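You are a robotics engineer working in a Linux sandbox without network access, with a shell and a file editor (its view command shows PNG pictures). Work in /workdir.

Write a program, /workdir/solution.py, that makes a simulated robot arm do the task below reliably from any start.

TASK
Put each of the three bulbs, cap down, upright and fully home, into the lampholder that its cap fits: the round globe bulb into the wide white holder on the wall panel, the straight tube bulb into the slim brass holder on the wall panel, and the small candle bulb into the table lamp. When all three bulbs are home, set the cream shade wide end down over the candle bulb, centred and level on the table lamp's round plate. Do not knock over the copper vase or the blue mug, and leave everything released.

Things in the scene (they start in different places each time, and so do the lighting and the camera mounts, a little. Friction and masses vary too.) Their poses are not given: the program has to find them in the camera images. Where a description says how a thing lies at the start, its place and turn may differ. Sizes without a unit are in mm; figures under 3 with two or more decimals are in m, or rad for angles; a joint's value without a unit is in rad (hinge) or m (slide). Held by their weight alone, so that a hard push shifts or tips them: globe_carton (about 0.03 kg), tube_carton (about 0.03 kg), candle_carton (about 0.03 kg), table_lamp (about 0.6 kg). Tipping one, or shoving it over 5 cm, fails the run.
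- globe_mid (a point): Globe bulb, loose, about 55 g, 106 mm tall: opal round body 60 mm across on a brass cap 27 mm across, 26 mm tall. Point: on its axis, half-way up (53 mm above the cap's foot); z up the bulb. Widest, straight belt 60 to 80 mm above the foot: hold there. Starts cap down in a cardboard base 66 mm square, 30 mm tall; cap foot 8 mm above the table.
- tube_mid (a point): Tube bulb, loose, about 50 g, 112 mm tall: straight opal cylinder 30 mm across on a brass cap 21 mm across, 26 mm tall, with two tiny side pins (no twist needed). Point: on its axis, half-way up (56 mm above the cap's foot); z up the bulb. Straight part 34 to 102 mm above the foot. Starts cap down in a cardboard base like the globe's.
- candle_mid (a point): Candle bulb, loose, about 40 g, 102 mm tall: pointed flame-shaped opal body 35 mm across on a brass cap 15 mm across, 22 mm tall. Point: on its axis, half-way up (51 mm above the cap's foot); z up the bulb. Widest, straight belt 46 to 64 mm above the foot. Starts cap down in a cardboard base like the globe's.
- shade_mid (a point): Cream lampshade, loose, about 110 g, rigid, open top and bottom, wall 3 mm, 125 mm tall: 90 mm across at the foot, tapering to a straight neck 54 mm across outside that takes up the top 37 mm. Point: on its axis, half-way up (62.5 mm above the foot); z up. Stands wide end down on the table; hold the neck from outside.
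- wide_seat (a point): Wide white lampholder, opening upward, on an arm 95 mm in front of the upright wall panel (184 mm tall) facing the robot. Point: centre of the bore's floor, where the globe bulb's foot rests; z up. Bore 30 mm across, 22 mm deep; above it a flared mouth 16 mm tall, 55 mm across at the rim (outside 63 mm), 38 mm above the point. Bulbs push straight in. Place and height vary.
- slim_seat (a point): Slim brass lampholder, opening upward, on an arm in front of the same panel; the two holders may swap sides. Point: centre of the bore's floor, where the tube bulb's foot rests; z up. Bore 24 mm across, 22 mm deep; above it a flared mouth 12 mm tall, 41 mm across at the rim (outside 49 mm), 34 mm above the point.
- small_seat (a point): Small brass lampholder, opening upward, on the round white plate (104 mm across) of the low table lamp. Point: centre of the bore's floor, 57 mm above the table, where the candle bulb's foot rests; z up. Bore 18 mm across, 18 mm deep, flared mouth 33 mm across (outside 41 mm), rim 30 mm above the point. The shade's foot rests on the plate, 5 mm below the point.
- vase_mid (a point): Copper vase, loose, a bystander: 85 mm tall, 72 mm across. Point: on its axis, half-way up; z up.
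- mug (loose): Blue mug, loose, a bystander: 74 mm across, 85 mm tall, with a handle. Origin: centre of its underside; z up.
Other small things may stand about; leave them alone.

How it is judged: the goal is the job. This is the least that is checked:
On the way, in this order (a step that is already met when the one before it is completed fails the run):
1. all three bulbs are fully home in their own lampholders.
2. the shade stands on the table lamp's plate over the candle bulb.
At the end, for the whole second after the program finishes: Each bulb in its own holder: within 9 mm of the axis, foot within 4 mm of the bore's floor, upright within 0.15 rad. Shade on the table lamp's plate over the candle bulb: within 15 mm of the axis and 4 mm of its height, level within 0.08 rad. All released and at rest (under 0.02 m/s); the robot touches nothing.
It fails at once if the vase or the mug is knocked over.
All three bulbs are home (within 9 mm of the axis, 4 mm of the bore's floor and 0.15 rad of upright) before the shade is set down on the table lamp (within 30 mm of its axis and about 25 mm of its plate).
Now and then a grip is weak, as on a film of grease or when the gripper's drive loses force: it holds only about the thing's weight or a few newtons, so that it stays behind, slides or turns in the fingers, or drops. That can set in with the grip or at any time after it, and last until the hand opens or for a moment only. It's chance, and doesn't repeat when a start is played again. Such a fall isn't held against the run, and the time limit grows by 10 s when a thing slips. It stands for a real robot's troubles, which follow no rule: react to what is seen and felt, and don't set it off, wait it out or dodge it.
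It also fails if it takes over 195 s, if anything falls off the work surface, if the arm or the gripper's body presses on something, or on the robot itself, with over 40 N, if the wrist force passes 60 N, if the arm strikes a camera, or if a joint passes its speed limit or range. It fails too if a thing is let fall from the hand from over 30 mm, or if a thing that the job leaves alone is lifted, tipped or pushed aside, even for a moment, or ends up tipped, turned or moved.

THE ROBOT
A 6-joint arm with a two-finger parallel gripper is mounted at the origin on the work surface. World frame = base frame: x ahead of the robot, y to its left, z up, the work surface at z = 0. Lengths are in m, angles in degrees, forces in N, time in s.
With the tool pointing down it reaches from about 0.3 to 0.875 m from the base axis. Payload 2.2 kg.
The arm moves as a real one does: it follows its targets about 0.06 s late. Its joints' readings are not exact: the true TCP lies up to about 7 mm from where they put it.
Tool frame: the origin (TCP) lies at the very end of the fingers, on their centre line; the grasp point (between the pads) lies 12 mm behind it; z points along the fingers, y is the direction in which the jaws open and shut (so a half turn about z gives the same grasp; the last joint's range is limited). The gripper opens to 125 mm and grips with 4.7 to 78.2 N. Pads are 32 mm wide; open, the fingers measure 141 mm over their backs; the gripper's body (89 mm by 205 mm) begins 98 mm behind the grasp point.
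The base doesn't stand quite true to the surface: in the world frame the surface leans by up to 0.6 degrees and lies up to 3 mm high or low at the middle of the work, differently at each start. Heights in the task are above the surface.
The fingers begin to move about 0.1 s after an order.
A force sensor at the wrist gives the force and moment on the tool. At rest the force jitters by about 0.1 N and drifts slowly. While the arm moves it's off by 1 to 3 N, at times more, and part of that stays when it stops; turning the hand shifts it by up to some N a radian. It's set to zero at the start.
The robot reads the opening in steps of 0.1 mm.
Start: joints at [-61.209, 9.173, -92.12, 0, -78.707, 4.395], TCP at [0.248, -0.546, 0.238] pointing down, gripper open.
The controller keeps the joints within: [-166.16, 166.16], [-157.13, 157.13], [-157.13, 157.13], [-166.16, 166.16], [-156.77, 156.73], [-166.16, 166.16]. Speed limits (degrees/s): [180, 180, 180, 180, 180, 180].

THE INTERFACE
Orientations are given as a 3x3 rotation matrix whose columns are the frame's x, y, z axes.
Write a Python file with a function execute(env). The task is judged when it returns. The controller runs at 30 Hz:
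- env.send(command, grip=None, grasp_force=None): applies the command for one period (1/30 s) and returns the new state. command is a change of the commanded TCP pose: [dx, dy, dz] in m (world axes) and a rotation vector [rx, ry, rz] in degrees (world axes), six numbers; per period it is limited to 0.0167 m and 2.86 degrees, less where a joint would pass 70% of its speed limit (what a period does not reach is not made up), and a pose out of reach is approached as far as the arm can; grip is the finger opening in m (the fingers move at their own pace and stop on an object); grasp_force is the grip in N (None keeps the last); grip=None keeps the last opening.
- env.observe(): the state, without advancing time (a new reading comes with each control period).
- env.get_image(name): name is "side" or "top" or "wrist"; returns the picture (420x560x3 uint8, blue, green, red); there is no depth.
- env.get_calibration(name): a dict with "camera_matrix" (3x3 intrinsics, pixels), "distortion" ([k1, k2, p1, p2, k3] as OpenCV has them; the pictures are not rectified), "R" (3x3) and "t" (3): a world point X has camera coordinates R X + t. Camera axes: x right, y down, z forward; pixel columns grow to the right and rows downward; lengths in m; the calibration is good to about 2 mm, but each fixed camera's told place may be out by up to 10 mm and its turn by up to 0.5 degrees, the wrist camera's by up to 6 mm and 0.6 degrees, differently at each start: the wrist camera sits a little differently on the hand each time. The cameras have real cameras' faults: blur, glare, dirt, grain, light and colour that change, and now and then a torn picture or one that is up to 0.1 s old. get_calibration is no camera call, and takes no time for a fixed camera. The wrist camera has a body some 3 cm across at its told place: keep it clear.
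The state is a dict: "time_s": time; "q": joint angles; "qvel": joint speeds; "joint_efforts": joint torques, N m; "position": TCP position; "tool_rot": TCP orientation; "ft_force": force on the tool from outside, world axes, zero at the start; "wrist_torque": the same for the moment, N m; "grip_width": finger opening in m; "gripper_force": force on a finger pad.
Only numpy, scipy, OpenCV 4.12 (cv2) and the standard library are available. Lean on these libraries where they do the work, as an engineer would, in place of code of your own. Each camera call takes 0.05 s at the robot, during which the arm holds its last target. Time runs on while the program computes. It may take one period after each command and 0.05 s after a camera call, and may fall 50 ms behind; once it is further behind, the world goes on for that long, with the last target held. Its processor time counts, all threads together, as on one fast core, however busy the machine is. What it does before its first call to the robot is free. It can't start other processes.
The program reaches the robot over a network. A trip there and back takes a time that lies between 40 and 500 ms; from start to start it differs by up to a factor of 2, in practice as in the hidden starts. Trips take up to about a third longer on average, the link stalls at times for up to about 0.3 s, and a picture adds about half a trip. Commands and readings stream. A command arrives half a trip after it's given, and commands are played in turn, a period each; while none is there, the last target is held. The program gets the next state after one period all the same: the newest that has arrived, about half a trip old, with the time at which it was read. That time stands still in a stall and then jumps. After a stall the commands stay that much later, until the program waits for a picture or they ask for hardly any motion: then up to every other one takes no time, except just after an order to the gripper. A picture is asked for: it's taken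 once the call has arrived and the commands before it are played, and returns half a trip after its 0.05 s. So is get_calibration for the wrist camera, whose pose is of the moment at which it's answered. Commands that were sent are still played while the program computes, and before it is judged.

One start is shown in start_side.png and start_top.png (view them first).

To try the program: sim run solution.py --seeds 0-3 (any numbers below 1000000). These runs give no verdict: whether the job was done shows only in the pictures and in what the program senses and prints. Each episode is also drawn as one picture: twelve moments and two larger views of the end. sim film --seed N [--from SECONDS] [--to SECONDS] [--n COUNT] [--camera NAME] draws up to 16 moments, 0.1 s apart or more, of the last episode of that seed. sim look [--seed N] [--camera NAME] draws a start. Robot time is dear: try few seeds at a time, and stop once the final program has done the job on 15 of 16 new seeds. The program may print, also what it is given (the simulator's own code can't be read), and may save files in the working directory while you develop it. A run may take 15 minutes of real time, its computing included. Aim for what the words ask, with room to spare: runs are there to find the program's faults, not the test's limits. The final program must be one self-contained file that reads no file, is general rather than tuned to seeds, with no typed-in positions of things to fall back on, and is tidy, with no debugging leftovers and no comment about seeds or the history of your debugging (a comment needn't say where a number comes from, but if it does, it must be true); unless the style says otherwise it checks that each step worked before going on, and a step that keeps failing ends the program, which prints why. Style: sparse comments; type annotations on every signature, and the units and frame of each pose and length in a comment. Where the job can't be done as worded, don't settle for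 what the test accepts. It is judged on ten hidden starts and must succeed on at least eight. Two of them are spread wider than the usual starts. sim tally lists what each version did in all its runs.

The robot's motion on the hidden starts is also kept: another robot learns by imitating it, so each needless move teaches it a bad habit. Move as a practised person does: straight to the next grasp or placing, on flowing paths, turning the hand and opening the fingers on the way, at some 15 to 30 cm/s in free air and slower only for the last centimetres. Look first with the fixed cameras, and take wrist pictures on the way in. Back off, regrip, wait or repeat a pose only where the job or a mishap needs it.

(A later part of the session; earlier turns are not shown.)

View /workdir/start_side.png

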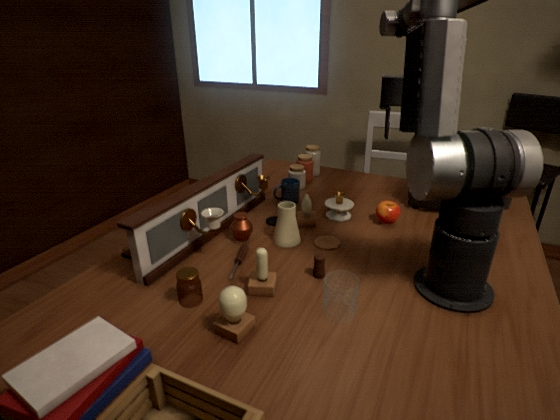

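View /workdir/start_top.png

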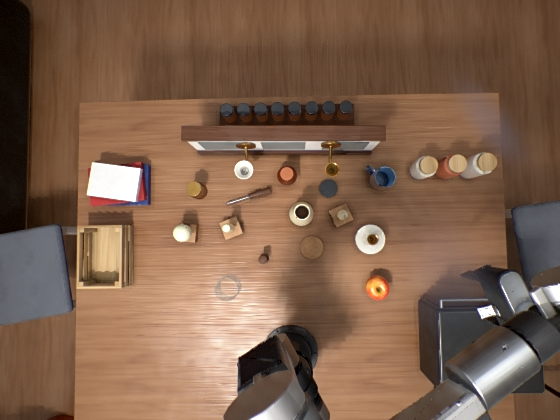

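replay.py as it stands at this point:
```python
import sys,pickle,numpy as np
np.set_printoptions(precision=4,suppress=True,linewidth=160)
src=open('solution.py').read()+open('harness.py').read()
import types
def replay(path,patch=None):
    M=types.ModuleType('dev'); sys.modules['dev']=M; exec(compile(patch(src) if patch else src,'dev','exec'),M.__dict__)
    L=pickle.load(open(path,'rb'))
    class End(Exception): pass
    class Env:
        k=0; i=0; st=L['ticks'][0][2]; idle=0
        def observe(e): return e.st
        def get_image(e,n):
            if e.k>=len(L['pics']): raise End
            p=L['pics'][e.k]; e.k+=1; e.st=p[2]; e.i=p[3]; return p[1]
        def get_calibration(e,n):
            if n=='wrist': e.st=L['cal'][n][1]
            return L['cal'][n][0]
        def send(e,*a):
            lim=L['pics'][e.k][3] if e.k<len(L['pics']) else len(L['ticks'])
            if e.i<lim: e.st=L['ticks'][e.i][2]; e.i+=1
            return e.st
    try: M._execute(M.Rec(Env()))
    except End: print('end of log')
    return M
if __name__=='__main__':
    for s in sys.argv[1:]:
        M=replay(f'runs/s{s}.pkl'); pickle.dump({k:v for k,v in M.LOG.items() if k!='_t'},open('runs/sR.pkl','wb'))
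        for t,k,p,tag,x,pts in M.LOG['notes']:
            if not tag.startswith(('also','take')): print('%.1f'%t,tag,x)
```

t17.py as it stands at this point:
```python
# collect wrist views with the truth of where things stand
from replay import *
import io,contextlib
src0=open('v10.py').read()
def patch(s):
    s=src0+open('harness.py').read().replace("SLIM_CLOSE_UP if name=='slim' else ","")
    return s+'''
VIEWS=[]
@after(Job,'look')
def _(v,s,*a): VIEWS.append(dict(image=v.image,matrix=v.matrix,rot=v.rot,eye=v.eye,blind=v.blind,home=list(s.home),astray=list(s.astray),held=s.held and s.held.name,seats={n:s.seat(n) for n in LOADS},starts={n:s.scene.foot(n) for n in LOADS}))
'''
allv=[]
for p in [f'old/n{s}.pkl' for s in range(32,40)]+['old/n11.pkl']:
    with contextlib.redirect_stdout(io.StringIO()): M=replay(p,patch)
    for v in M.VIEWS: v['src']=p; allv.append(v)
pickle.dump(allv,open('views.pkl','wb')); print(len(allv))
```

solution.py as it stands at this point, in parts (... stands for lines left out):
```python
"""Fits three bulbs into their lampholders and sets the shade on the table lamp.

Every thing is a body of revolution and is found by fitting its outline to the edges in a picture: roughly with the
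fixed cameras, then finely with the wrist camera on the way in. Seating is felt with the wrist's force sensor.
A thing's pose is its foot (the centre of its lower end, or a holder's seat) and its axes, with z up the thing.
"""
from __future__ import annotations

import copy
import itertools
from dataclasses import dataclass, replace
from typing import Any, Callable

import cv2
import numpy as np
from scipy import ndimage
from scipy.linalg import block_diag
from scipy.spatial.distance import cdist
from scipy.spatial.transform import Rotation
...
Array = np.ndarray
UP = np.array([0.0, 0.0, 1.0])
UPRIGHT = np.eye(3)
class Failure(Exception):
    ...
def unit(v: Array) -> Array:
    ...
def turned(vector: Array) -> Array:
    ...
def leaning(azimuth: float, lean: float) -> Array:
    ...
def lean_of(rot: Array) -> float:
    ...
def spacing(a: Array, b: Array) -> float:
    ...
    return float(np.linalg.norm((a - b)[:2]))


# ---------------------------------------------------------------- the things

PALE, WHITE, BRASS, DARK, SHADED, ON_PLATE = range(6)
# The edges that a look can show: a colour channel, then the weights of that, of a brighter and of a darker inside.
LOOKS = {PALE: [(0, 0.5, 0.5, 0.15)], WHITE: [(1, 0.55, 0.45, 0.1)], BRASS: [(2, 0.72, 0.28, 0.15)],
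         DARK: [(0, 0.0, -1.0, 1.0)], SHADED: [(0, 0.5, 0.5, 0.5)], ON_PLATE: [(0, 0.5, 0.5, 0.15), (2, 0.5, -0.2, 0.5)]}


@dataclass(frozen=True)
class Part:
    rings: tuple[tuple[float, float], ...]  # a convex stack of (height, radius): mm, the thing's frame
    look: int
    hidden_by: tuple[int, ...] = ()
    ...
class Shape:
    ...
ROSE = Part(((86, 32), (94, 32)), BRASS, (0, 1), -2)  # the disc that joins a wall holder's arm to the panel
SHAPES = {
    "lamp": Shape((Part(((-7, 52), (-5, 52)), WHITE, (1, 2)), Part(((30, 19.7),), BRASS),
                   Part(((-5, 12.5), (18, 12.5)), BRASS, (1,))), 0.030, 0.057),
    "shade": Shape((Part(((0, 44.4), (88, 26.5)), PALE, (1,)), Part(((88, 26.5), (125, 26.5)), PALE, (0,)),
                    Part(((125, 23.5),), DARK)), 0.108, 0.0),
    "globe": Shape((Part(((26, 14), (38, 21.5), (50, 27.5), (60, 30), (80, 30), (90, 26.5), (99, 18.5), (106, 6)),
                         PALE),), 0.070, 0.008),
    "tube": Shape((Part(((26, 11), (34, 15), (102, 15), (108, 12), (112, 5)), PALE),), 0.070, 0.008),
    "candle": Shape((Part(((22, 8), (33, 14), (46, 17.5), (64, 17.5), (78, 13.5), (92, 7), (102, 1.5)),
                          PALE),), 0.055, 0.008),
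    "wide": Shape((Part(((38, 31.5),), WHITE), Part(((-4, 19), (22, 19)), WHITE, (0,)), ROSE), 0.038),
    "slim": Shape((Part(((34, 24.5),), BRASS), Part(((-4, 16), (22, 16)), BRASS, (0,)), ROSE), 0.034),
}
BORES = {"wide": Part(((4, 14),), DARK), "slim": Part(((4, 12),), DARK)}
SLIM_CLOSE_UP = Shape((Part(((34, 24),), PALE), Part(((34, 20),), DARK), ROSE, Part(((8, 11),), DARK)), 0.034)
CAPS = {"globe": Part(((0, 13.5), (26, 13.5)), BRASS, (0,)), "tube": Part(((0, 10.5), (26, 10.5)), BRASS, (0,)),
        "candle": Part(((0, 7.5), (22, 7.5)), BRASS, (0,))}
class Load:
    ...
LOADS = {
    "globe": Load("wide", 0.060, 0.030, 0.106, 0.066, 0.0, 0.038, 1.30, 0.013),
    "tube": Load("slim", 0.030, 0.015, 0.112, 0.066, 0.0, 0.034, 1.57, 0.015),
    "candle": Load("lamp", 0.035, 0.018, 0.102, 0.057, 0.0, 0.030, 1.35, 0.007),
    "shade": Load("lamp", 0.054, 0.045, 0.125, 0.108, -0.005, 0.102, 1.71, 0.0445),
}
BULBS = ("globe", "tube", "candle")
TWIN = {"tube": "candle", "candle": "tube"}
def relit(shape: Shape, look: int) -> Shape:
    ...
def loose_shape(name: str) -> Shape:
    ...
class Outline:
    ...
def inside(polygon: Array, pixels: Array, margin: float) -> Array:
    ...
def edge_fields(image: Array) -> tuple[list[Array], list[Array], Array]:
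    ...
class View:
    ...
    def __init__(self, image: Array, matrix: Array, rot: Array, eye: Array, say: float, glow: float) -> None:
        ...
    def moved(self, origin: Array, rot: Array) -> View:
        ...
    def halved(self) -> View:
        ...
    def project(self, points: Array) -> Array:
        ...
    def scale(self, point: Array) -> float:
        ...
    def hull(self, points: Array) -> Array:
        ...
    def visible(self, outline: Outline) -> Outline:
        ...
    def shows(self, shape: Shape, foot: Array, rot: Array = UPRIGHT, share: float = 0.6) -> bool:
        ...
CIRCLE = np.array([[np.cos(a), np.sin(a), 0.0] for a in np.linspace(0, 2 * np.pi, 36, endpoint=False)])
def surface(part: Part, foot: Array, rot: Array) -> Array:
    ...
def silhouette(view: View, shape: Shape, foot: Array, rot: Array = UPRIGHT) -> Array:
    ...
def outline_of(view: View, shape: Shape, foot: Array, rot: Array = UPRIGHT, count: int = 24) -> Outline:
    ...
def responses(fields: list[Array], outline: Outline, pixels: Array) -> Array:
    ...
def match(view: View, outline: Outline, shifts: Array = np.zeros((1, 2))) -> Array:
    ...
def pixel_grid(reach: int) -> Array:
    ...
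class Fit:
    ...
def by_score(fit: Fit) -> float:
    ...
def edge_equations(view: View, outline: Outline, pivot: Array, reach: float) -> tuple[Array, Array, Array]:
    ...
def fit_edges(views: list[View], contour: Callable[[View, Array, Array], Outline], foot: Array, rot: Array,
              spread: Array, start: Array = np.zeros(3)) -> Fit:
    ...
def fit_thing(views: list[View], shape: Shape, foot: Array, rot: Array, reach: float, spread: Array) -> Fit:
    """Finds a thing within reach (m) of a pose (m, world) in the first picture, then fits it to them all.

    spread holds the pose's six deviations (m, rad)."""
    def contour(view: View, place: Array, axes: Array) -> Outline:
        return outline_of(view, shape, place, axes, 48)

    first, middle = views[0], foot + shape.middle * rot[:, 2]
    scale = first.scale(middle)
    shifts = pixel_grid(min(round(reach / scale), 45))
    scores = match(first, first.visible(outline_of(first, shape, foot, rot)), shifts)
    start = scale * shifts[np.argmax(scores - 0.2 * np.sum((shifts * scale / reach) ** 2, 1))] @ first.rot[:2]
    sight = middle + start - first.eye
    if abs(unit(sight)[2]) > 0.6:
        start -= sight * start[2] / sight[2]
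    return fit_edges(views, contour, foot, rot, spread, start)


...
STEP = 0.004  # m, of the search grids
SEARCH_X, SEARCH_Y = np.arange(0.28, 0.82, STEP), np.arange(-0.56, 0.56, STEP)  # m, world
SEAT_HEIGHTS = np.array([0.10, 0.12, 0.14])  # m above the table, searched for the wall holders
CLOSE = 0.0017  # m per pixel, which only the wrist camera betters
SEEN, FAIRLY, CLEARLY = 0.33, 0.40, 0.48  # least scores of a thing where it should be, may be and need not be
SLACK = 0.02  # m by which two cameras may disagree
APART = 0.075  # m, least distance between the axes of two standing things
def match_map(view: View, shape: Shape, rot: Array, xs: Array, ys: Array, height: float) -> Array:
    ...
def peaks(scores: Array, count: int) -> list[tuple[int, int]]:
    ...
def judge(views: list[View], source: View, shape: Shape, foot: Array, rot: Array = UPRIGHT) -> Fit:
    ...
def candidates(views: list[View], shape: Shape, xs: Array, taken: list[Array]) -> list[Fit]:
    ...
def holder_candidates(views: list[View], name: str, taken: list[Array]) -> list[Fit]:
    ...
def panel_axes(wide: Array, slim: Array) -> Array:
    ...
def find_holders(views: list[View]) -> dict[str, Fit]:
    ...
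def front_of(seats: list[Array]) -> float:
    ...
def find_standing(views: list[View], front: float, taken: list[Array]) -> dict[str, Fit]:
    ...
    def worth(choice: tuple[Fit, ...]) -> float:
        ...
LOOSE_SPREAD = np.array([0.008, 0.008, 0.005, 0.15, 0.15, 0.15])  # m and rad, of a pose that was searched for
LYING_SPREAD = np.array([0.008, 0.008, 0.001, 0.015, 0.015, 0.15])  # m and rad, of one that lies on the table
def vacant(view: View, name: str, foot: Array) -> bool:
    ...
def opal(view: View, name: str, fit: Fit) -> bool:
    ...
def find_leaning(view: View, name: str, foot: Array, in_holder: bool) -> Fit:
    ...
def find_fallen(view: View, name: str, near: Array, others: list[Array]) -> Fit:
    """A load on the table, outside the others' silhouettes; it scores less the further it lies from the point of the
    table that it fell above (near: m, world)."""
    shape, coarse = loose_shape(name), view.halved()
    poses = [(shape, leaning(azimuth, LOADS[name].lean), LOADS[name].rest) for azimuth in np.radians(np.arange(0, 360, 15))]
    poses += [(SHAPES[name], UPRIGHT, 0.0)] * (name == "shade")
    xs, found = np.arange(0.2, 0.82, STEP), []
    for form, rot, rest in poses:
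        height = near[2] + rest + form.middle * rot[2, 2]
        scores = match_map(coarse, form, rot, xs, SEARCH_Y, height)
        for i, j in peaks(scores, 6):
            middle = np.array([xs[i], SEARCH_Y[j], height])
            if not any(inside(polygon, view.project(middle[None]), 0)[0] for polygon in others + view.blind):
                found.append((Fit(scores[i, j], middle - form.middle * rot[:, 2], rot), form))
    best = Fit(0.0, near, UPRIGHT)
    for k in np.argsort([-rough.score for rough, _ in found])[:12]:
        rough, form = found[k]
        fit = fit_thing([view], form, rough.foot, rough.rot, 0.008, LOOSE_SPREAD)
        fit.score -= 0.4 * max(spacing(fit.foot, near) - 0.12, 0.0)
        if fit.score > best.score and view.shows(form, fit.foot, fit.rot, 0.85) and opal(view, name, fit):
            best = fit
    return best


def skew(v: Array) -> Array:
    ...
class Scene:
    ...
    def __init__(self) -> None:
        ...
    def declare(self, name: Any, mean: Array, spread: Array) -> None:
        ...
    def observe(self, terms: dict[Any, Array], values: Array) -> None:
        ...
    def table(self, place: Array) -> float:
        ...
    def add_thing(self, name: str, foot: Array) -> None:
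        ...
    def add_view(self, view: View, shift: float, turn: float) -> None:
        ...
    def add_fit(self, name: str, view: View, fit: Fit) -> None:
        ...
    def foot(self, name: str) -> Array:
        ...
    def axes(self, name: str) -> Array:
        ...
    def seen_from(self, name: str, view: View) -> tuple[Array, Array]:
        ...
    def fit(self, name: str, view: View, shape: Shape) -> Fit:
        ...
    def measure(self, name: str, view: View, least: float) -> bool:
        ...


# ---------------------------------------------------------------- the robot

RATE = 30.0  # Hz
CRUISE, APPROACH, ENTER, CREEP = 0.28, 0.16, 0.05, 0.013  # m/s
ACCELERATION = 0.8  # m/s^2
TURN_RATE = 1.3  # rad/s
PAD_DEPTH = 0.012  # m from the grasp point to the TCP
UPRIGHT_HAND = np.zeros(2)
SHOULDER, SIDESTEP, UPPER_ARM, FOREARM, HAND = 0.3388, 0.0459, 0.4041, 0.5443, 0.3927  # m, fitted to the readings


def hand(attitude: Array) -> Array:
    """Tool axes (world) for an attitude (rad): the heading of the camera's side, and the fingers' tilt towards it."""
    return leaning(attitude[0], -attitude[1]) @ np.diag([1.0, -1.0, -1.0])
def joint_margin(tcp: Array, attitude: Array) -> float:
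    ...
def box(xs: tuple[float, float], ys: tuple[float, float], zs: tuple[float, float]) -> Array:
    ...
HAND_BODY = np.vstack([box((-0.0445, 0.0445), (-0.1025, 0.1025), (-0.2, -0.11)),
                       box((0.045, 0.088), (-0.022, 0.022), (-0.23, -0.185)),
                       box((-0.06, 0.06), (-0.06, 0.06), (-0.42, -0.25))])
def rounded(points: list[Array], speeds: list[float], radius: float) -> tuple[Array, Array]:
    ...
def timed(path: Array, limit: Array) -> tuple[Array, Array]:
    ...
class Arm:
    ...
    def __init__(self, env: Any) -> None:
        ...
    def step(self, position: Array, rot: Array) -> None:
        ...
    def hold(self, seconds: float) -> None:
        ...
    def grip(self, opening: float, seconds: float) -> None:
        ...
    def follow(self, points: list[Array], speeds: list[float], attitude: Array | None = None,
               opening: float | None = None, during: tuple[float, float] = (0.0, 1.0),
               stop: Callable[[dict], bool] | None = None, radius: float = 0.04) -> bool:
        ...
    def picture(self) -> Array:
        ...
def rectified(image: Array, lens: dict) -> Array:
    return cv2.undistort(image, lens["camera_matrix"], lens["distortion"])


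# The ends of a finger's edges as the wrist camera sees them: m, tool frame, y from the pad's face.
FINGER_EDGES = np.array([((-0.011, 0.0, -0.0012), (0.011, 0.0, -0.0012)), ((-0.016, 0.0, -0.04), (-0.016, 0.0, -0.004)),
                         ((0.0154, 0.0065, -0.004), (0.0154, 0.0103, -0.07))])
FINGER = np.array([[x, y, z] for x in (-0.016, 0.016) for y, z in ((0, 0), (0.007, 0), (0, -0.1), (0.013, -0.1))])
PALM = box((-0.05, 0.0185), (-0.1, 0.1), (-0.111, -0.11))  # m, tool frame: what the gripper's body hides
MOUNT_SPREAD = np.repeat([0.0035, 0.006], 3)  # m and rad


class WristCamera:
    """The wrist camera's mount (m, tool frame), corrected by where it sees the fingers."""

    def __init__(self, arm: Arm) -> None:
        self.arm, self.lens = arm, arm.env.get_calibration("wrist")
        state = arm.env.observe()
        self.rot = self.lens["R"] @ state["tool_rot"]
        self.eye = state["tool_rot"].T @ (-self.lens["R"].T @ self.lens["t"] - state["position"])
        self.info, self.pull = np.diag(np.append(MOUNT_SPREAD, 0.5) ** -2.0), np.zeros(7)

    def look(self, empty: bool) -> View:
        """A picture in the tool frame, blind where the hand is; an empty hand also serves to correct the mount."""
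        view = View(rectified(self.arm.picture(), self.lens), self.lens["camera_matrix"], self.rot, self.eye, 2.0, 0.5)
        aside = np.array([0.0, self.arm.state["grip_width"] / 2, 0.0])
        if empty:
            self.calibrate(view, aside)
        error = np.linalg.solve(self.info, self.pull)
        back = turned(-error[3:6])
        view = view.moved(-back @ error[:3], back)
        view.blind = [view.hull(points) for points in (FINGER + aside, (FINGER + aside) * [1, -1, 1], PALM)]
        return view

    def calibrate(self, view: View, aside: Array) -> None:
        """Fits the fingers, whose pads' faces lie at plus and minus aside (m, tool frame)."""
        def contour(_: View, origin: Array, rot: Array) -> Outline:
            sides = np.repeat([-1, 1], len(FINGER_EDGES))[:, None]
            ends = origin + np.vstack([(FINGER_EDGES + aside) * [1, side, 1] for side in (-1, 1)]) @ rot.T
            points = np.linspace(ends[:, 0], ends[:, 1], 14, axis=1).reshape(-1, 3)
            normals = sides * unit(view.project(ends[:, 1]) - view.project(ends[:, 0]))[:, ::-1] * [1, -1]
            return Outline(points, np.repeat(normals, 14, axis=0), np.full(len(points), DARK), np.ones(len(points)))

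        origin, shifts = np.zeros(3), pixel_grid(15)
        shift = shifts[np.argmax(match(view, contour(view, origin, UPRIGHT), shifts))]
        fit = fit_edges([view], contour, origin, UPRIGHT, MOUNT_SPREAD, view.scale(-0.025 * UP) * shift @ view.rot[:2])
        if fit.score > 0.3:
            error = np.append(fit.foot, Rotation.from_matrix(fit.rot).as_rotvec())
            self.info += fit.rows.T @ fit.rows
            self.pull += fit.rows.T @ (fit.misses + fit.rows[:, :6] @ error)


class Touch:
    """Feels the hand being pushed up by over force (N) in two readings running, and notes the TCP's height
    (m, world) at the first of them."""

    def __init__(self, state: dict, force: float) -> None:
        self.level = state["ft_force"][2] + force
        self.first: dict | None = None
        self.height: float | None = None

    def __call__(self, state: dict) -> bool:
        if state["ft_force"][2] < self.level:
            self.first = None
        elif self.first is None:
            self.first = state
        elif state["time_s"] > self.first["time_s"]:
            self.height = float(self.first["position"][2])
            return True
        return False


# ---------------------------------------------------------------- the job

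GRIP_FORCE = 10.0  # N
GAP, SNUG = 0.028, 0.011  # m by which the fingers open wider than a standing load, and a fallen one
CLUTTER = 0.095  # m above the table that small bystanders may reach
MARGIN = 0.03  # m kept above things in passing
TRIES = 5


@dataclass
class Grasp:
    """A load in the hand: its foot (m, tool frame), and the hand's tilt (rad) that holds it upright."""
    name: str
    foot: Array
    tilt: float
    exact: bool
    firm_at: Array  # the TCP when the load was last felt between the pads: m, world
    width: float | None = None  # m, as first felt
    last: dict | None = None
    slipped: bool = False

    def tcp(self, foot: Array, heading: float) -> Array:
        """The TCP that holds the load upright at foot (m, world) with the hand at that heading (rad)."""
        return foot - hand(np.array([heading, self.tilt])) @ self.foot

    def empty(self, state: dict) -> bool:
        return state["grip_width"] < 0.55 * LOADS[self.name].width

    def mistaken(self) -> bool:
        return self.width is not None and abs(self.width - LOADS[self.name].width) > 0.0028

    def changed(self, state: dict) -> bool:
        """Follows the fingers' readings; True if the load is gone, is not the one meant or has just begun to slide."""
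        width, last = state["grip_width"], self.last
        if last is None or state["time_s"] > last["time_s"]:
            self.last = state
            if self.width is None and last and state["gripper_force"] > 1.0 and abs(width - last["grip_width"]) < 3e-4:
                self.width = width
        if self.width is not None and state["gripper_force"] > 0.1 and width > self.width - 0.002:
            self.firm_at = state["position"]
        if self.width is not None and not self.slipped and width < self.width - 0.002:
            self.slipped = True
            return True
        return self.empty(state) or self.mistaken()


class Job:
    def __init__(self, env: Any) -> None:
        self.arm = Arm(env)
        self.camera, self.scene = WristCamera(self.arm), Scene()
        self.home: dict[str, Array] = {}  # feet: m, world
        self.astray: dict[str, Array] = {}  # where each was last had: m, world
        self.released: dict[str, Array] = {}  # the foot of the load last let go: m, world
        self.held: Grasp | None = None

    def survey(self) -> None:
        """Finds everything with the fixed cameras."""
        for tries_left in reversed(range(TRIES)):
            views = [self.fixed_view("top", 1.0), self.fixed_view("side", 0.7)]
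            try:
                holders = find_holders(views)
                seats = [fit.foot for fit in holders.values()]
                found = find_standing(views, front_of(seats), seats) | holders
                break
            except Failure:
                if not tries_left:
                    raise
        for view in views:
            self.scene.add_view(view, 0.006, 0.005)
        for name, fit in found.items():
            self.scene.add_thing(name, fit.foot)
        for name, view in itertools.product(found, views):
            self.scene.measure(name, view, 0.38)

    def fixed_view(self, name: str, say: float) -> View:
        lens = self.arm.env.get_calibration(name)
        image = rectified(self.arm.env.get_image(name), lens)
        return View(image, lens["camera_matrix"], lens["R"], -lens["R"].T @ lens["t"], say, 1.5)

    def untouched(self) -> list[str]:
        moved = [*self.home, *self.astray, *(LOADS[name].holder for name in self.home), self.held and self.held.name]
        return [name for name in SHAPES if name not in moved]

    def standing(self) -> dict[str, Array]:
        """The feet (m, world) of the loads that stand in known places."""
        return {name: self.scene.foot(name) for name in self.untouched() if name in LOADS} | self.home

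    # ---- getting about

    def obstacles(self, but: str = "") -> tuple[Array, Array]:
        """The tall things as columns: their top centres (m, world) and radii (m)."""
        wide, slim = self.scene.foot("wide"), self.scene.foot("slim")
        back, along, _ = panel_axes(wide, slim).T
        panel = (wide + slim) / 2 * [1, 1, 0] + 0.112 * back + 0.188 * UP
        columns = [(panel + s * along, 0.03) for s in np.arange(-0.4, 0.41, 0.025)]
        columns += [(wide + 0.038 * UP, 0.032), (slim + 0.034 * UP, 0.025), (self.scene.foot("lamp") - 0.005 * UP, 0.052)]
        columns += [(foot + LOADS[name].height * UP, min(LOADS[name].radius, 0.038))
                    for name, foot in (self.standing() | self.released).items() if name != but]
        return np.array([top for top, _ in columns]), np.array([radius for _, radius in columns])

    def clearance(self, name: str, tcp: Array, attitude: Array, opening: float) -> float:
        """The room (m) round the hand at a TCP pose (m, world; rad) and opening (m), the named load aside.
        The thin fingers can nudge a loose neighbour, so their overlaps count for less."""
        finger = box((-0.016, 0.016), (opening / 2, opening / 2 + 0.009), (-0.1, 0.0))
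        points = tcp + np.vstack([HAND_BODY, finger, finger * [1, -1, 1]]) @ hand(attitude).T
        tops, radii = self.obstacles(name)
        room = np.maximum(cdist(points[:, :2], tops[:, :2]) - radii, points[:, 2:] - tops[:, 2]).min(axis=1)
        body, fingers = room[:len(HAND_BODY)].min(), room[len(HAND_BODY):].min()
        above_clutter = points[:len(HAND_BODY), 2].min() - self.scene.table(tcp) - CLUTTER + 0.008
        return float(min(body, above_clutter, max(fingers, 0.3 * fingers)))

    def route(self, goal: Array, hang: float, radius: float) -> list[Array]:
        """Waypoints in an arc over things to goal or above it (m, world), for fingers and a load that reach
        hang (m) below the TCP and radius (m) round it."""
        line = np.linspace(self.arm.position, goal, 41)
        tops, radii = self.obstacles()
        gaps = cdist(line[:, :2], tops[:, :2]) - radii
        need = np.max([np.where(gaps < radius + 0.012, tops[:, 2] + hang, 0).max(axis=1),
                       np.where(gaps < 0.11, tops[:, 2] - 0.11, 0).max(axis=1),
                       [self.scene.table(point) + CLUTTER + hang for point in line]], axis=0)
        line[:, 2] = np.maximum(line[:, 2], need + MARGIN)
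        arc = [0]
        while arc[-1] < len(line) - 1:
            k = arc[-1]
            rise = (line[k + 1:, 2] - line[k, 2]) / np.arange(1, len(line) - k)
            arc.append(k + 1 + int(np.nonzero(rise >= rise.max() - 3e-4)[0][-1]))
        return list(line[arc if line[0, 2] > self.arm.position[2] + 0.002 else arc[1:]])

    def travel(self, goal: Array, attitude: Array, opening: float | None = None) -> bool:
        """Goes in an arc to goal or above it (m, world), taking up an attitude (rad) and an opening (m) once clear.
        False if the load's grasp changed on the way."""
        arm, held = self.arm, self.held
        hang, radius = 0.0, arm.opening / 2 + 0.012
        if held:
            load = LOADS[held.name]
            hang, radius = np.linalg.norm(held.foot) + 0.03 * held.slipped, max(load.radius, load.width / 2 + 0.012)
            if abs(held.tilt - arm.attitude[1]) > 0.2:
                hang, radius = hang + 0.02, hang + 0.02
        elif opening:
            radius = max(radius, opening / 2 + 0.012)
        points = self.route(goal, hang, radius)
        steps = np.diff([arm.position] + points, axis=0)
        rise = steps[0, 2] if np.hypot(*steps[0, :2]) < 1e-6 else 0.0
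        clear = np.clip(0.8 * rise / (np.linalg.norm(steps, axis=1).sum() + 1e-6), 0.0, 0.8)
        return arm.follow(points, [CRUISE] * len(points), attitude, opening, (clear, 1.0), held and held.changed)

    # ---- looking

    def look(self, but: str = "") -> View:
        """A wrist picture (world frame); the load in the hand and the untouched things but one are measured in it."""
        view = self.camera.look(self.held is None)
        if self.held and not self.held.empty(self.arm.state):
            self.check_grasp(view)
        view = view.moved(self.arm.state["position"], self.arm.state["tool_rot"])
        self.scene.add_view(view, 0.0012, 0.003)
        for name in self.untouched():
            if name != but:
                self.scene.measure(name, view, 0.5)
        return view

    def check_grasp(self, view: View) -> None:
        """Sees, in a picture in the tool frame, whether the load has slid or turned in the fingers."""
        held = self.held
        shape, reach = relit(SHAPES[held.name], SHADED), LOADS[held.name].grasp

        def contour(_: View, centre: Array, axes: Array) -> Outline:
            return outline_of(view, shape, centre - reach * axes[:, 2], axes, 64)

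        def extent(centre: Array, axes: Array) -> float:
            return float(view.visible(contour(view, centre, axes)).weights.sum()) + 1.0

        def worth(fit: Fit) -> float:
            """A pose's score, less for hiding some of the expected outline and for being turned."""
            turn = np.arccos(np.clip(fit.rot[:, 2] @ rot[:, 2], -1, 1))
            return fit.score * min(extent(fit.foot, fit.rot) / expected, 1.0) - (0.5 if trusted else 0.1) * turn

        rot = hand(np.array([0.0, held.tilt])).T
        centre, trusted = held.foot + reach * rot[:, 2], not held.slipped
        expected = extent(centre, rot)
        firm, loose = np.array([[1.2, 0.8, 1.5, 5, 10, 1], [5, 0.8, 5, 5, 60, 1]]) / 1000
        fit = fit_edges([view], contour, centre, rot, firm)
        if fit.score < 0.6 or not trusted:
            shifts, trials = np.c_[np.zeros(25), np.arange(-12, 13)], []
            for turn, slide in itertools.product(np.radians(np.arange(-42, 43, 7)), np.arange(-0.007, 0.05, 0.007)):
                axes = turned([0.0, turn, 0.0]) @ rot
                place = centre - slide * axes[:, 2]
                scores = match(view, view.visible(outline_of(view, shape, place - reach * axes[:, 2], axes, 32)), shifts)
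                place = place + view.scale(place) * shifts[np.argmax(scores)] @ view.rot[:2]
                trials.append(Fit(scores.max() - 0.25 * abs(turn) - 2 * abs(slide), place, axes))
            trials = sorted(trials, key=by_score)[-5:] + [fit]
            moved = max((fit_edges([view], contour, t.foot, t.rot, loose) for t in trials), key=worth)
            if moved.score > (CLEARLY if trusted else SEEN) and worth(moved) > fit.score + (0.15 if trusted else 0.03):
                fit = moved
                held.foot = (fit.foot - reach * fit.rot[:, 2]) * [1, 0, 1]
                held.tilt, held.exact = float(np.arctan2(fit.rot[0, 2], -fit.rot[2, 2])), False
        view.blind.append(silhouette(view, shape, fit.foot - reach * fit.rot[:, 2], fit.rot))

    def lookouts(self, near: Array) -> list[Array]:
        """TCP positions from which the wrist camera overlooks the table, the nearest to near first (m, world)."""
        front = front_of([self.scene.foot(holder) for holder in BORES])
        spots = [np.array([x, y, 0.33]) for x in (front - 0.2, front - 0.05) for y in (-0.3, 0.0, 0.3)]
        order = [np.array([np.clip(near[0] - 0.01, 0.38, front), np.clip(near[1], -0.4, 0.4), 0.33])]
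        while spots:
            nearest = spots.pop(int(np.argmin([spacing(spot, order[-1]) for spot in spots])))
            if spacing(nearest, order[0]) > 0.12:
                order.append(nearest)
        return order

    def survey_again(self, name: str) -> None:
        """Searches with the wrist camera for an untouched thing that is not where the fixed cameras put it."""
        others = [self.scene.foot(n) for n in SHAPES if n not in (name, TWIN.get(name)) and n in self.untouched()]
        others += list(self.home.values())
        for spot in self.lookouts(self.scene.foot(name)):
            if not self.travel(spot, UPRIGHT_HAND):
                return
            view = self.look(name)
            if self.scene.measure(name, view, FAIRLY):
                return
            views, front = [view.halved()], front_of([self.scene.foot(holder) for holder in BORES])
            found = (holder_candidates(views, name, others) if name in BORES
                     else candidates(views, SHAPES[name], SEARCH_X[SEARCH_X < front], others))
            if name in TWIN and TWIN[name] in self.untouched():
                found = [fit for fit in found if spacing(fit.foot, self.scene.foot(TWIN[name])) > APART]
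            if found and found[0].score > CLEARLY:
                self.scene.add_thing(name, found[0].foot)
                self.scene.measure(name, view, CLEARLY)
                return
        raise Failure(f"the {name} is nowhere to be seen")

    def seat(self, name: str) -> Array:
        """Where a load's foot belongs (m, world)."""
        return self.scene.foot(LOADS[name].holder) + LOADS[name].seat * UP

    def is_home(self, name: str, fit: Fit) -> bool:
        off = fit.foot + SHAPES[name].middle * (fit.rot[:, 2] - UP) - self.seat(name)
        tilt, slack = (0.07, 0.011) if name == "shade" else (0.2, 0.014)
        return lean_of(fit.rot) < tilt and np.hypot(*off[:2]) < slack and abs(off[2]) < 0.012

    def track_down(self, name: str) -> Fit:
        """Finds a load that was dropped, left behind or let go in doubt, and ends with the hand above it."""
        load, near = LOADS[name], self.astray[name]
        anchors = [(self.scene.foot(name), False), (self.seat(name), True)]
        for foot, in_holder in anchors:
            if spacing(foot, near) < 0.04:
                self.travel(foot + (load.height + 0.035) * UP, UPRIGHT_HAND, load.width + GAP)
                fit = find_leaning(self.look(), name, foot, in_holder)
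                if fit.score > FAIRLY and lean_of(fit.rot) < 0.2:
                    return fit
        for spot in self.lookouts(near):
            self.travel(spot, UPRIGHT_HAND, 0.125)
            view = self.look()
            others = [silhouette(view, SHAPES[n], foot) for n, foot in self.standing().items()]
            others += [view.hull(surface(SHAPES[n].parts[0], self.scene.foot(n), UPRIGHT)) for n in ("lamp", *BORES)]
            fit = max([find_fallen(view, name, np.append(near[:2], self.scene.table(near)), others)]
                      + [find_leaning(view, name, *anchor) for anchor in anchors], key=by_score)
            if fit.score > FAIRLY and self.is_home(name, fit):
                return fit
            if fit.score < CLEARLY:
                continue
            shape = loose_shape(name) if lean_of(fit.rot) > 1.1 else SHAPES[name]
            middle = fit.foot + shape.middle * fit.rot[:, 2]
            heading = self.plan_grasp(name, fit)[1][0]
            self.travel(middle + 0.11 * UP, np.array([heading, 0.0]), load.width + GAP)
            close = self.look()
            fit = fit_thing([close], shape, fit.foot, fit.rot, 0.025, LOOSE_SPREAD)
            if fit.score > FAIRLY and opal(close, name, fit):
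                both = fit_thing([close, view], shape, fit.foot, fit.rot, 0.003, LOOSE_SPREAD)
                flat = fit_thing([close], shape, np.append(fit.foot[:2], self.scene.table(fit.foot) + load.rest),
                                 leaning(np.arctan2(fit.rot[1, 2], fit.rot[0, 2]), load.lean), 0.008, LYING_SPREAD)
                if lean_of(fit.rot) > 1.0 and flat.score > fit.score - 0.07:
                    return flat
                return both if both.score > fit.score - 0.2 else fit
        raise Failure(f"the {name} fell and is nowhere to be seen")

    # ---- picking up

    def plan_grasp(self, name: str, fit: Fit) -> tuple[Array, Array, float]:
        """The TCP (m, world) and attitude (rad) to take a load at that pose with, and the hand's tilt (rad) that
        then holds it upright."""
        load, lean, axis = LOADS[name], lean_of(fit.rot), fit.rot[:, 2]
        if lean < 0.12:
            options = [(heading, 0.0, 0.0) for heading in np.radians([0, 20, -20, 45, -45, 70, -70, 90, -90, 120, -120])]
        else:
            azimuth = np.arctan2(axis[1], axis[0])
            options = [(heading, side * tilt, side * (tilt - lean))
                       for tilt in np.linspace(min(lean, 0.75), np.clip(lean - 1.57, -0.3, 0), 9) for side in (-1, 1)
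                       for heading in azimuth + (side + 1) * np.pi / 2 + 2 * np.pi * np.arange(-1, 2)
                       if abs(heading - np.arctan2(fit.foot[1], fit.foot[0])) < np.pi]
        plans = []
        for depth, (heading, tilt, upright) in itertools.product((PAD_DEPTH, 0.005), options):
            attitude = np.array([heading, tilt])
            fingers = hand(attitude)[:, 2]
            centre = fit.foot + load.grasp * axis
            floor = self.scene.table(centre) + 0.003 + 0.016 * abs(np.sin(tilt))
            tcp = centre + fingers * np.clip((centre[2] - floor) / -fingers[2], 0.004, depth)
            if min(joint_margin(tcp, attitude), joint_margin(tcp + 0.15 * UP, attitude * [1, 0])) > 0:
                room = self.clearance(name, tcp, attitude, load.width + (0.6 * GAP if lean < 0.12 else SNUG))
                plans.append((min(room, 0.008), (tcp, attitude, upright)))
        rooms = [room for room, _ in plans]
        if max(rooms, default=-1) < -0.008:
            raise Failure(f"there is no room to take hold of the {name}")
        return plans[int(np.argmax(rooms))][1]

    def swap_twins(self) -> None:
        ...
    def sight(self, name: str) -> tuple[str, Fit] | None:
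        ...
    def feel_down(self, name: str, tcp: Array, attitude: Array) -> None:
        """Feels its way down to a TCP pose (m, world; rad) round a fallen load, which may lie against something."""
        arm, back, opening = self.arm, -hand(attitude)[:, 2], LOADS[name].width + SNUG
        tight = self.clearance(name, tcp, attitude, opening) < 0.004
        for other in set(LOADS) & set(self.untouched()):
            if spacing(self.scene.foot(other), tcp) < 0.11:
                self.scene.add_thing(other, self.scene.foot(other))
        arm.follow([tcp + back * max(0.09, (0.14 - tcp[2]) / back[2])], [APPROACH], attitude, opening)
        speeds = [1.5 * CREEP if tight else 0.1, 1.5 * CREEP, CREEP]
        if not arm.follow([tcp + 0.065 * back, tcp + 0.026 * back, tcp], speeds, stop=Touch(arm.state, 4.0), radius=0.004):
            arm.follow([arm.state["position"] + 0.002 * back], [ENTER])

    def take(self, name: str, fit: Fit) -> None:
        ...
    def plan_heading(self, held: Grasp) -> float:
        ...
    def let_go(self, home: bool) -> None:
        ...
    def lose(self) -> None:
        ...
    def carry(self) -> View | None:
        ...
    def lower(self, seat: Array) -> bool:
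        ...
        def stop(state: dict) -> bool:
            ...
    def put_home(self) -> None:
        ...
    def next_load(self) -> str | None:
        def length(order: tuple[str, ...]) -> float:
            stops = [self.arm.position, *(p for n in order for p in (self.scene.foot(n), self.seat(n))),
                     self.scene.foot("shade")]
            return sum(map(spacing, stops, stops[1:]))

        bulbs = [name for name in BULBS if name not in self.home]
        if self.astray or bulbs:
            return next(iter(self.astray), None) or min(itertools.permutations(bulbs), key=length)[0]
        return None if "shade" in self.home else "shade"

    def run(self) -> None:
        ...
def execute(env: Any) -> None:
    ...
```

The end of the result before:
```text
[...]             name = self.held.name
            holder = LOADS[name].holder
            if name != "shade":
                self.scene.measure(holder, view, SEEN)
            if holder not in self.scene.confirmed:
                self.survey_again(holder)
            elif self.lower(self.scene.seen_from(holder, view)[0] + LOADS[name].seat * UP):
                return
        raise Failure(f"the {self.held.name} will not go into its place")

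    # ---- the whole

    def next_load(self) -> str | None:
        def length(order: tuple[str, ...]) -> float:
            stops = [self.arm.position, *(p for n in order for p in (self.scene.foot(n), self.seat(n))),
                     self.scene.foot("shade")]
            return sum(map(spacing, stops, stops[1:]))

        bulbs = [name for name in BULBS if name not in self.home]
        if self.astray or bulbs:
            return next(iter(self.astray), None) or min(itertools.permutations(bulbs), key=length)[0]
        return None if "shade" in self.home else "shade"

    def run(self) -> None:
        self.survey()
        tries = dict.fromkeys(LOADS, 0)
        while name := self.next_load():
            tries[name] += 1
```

```bash
cd /workdir && export OMP_NUM_THREADS=1 OPENBLAS_NUM_THREADS=1; python3 - <<'P'
s=open('solution.py').read()
def rep(a,b):
    global s
    assert s.count(a)==1,(s.count(a),a); s=s.replace(a,b)
rep('''LOOKS = {PALE: [(0, 0.5, 0.5, 0.15)], WHITE: [(1, 0.55, 0.45, 0.1)], BRASS: [(2, 0.72, 0.28, 0.15)],
         DARK: [(0, 0.0, -1.0, 1.0)], SHADED: [(0, 0.5, 0.5, 0.5)], ON_PLATE: [(0, 0.5, 0.5, 0.15), (2, 0.5, -0.2, 0.5)]}''',
'''LOOKS = {PALE: [(0, 0.5, 0.5, 0.15)], WHITE: [(1, 0.55, 0.45, 0.1)], BRASS: [(2, 0.72, 0.28, 0.15)],
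         DARK: [(0, 0.0, -1.0, 1.0)], SHADED: [(0, 0.5, 0.5, 0.5)],
         ON_PLATE: [(0, 0.5, 0.5, 0.15), (2, 0.5, -0.2, 0.5)]}''')
rep('''    shape, coarse = loose_shape(name), view.halved()
    poses = [(shape, leaning(azimuth, LOADS[name].lean), LOADS[name].rest) for azimuth in np.radians(np.arange(0, 360, 15))]''',
'''    shape, load, coarse = loose_shape(name), LOADS[name], view.halved()
    poses = [(shape, leaning(azimuth, load.lean), load.rest) for azimuth in np.radians(np.arange(0, 360, 15))]''')
rep('''        wide, slim = self.scene.foot("wide"), self.scene.foot("slim")
        back''','''        wide, slim, lamp = (self.scene.foot(name) for name in ("wide", "slim", "lamp"))
        back''')
rep('(self.scene.foot("lamp") - 0.005 * UP, 0.052)]','(lamp - 0.005 * UP, 0.052)]')
rep('''                scores = match(view, view.visible(outline_of(view, shape, place - reach * axes[:, 2], axes, 32)), shifts)
''','''                outline = outline_of(view, shape, place - reach * axes[:, 2], axes, 32)
                scores = match(view, view.visible(outline), shifts)
''')
rep('''            options = [(heading, 0.0, 0.0) for heading in np.radians([0, 20, -20, 45, -45, 70, -70, 90, -90, 120, -120])]''',
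'''            options = [(heading, 0.0, 0.0) for heading in HEADINGS]''')
rep('''TRIES = 5
''','''HEADINGS = np.radians([0, 20, -20, 45, -45, 70, -70, 90, -90, 120, -120])  # world, for a standing load, best first
TRIES = 5
''')
rep('''        speeds = [1.5 * CREEP if tight else 0.1, 1.5 * CREEP, CREEP]
        if not arm.follow([tcp + 0.065 * back, tcp + 0.026 * back, tcp], speeds, stop=Touch(arm.state, 4.0), radius=0.004):''',
'''        way, speeds = [tcp + 0.065 * back, tcp + 0.026 * back, tcp], [1.5 * CREEP if tight else 0.1, 1.5 * CREEP, CREEP]
        if not arm.follow(way, speeds, stop=Touch(arm.state, 4.0), radius=0.004):''')
rep('''        def contour(_: View, centre: Array, axes: Array) -> Outline:
''','''        def contour(_: View, centre: Array, axes: Array) -> Outline:  # the grasp point: m, tool frame
''')
rep('''        def extent(centre: Array, axes: Array) -> float:
''','''        def extent(centre: Array, axes: Array) -> float:  # the grasp point: m, tool frame
''')
rep('''    def contour(view: View, place: Array, axes: Array) -> Outline:
''','''    def contour(view: View, place: Array, axes: Array) -> Outline:  # the foot: m, world
''')
rep('''        def contour(_: View, origin: Array, rot: Array) -> Outline:
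''','''        def contour(_: View, origin: Array, rot: Array) -> Outline:  # the mount's error: m, tool frame
''')
rep('''        def length(order: tuple[str, ...]) -> float:
''','''        def length(order: tuple[str, ...]) -> float:  # m
''')
rep('''    slipped: bool = False
''','''    slipped: bool = False  # felt to slide, or knocked
''')
rep('''    exact: bool
    firm_at''','''    exact: bool  # taken standing, and not seen to have moved since
    firm_at''')
rep("        firm, loose = np.array([[1.2, 0.8, 1.5, 5, 10, 1], [5, 0.8, 5, 5, 60, 1]]) / 1000\n","        firm, loose = np.array([[1.2, 0.8, 1.5, 5, 10, 1], [5, 0.8, 5, 5, 60, 1]]) / 1000  # deviations: m and rad\n")
# split track_down
a=s.index("            if fit.score < CLEARLY:\n                continue\n"); b=s.index("    # ---- picking up")
s=s[:a]+'''            if fit.score > CLEARLY and (closer := self.look_closer(name, fit, view)):
                return closer
        raise Failure(f"the {name} fell and is nowhere to be seen")

    def look_closer(self, name: str, fit: Fit, far: View) -> Fit | None:
        """Goes over a load that the far picture shows at that pose and measures it. None if it is not there."""
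        load = LOADS[name]
        shape = loose_shape(name) if lean_of(fit.rot) > 1.1 else SHAPES[name]
        middle, heading = fit.foot + shape.middle * fit.rot[:, 2], self.plan_grasp(name, fit)[1][0]
        self.travel(middle + 0.11 * UP, np.array([heading, 0.0]), load.width + GAP)
        close = self.look()
        fit = fit_thing([close], shape, fit.foot, fit.rot, 0.025, LOOSE_SPREAD)
        if fit.score < FAIRLY or not opal(close, name, fit):
            return None
        flat = fit_thing([close], shape, np.append(fit.foot[:2], self.scene.table(fit.foot) + load.rest),
                         leaning(np.arctan2(fit.rot[1, 2], fit.rot[0, 2]), load.lean), 0.008, LYING_SPREAD)
        if lean_of(fit.rot) > 1.0 and flat.score > fit.score - 0.07:
            return flat
        both = fit_thing([close, far], shape, fit.foot, fit.rot, 0.003, LOOSE_SPREAD)
        return both if both.score > fit.score - 0.2 else fit

'''+s[b:]
rep('''A thing's pose is its foot (the centre of its lower end, or a holder's seat) and its axes, with z up the thing.
''','''A thing's pose is its foot (the centre of its lower end, or a holder's seat) and its axes, with z up the thing.
Bare lengths are in m and bare angles in rad, in the frame of the pose they are used with.
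''')
rep("GRIP_FORCE = 10.0  # N\n","")
rep("TURN_RATE = 1.3  # rad/s\n","TURN_RATE = 1.3  # rad/s\nGRIP_FORCE = 10.0  # N\n")
open('solution.py','w').write(s)
P
awk 'length>120{print FILENAME": "FNR": "length}' solution.py; python3 replay.py 43 48 | grep -v sight; python3 - <<'P'
from replay import *
import json
json.dump({"tube":[0.045,10],"candle":[0.045,10],"globe":[0.045,10],"shade":[0.07,10]},open('plan.json','w'))
for p in ('old/d42.pkl','old/n11.pkl','old/n33.pkl'):
    M=replay(p)
    for t,k,_,tag,x,pts in M.LOG['notes']:
        if tag.startswith(('track','resur','held')): print('%.1f'%t,tag,x)
P
```

```text
Done: three bulbs home, shade on the lamp.
0.0 survey {'lamp': [496.0, 181.0, 58.0], 'shade': [492.0, -396.0, 0.0], 'globe': [496.0, 20.0, 9.0], 'tube': [481.0, 407.0, 10.0], 'candle': [459.0, -164.0, 9.0], 'wide': [616.0, 98.0, 114.0], 'slim': [612.0, -151.0, 109.0]}
8.3 held ('candle', array([ 0.,  0., 45.]), np.float64(0.0), True, False, 0.034735999999999996)
11.7 LOWER candle seat [495.2 180.5  56.6] contact 0.7 lat [-0.01 -0.  ] att [0. 0.] -> True home True
16.3 held ('globe', array([ 0.,  0., 54.]), np.float64(0.0), True, False, 0.0598)
19.9 LOWER globe seat [616.  101.6 111.1] contact 1.3 lat [-0.4  -0.04] att [0. 0.] -> True home True
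27.0 held ('tube', array([ 0.,  0., 54.]), np.float64(0.0), True, False, 0.02964)
30.2 LOWER tube seat [ 612.6 -144.2  112.2] contact 2.5 lat [0.02 0.  ] att [0. 0.] -> True home True
36.7 held ('shade', array([ 0.,  0., 96.]), np.float64(0.0), True, False, 0.054287999999999996)
40.9 LOWER shade seat [495.  181.   52.2] contact -0.7 lat [0.02 0.  ] att [0. 0.] -> True home True
Done: three bulbs home, shade on the lamp.
0.0 survey {'lamp': [419.0, 172.0, 53.0], 'shade': [465.0, 26.0, -3.0], 'globe': [482.0, -285.0, 6.0], 'tube': [521.0, 301.0, 4.0], 'candle': [468.0, -109.0, 6.0], 'wide': [623.0, -155.0, 113.0], 'slim': [639.0, 147.0, 128.0]}
7.1 held ('globe', array([ 0.,  0., 54.]), np.float64(0.0), True, False, 0.059696)
10.2 LOWER globe seat [ 612.4 -143.9  108.6] contact 6.8 lat [-0.54 -0.16] att [0. 0.] -> True home True
15.6 held ('candle', array([ 0.,  0., 45.]), np.float64(0.0), True, False, 0.034735999999999996)
18.6 LOWER candle seat [408.  176.3  50. ] contact -0.0 lat [0.16 0.04] att [0. 0.] -> True home True
23.4 held ('tube', array([ 0.,  0., 54.]), np.float64(0.0), True, False, 0.029848)
26.7 LOWER tube seat [626.1 157.9 126.8] contact -0.2 lat [-0.02 -0.02] att [0. 0.] -> True home True
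31.5 held ('shade', array([ 0.,  0., 96.]), np.float64(0.0), True, False, 0.054183999999999996)
35.5 LOWER shade seat [407.7 177.   45.4] contact -1.9 lat [0.   0.02] att [0. 0.] -> True home True
The tube slipped out of the fingers.
The globe slipped out of the fingers.
end of log
17.9 tracked tube [ 448.3 -210.5   15.7] lean 89.6 az 13 score 0.77
31.6 held ('tube', array([64.8,  0. ,  2.5]), np.float64(-79.1), False, False, 0.02964)
43.4 tracked tube [ 617.4 -153.2  133. ] lean 0.8 az -40 score 0.82
72.7 tracked globe [ 499.3 -166.6   13.2] lean 74.4 az 131 score 0.73
Done: three bulbs home, shade on the lamp.
8.5 resurvey tube [0.5258 0.066  0.0056]
14.4 held ('globe', array([ 0.,  0., 54.]), np.float64(0.0), True, False, 0.059488)
25.6 held ('candle', array([ 0.,  0., 45.]), np.float64(0.0), True, False, 0.034631999999999996)
34.6 held ('tube', array([ 0.,  0., 54.]), np.float64(0.0), True, False, 0.029744)
45.1 held ('shade', array([ 0.,  0., 96.]), np.float64(0.0), True, False, 0.053975999999999996)
The shade slipped out of the fingers.
Done: three bulbs home, shade on the lamp.
8.5 held ('globe', array([ 0.,  0., 54.]), np.float64(0.0), True, False, 0.05928)
18.7 held ('candle', array([ 0.,  0., 45.]), np.float64(0.0), True, False, 0.034527999999999996)
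27.0 held ('tube', array([ 0.,  0., 54.]), np.float64(0.0), True, False, 0.02964)
36.5 tracked shade [425.5 217.   -2.4] lean 0.8 az 6 score 0.68
40.4 held ('shade', array([-1.4,  0. , 96. ]), np.float64(0.0), True, False, 0.052936)
```

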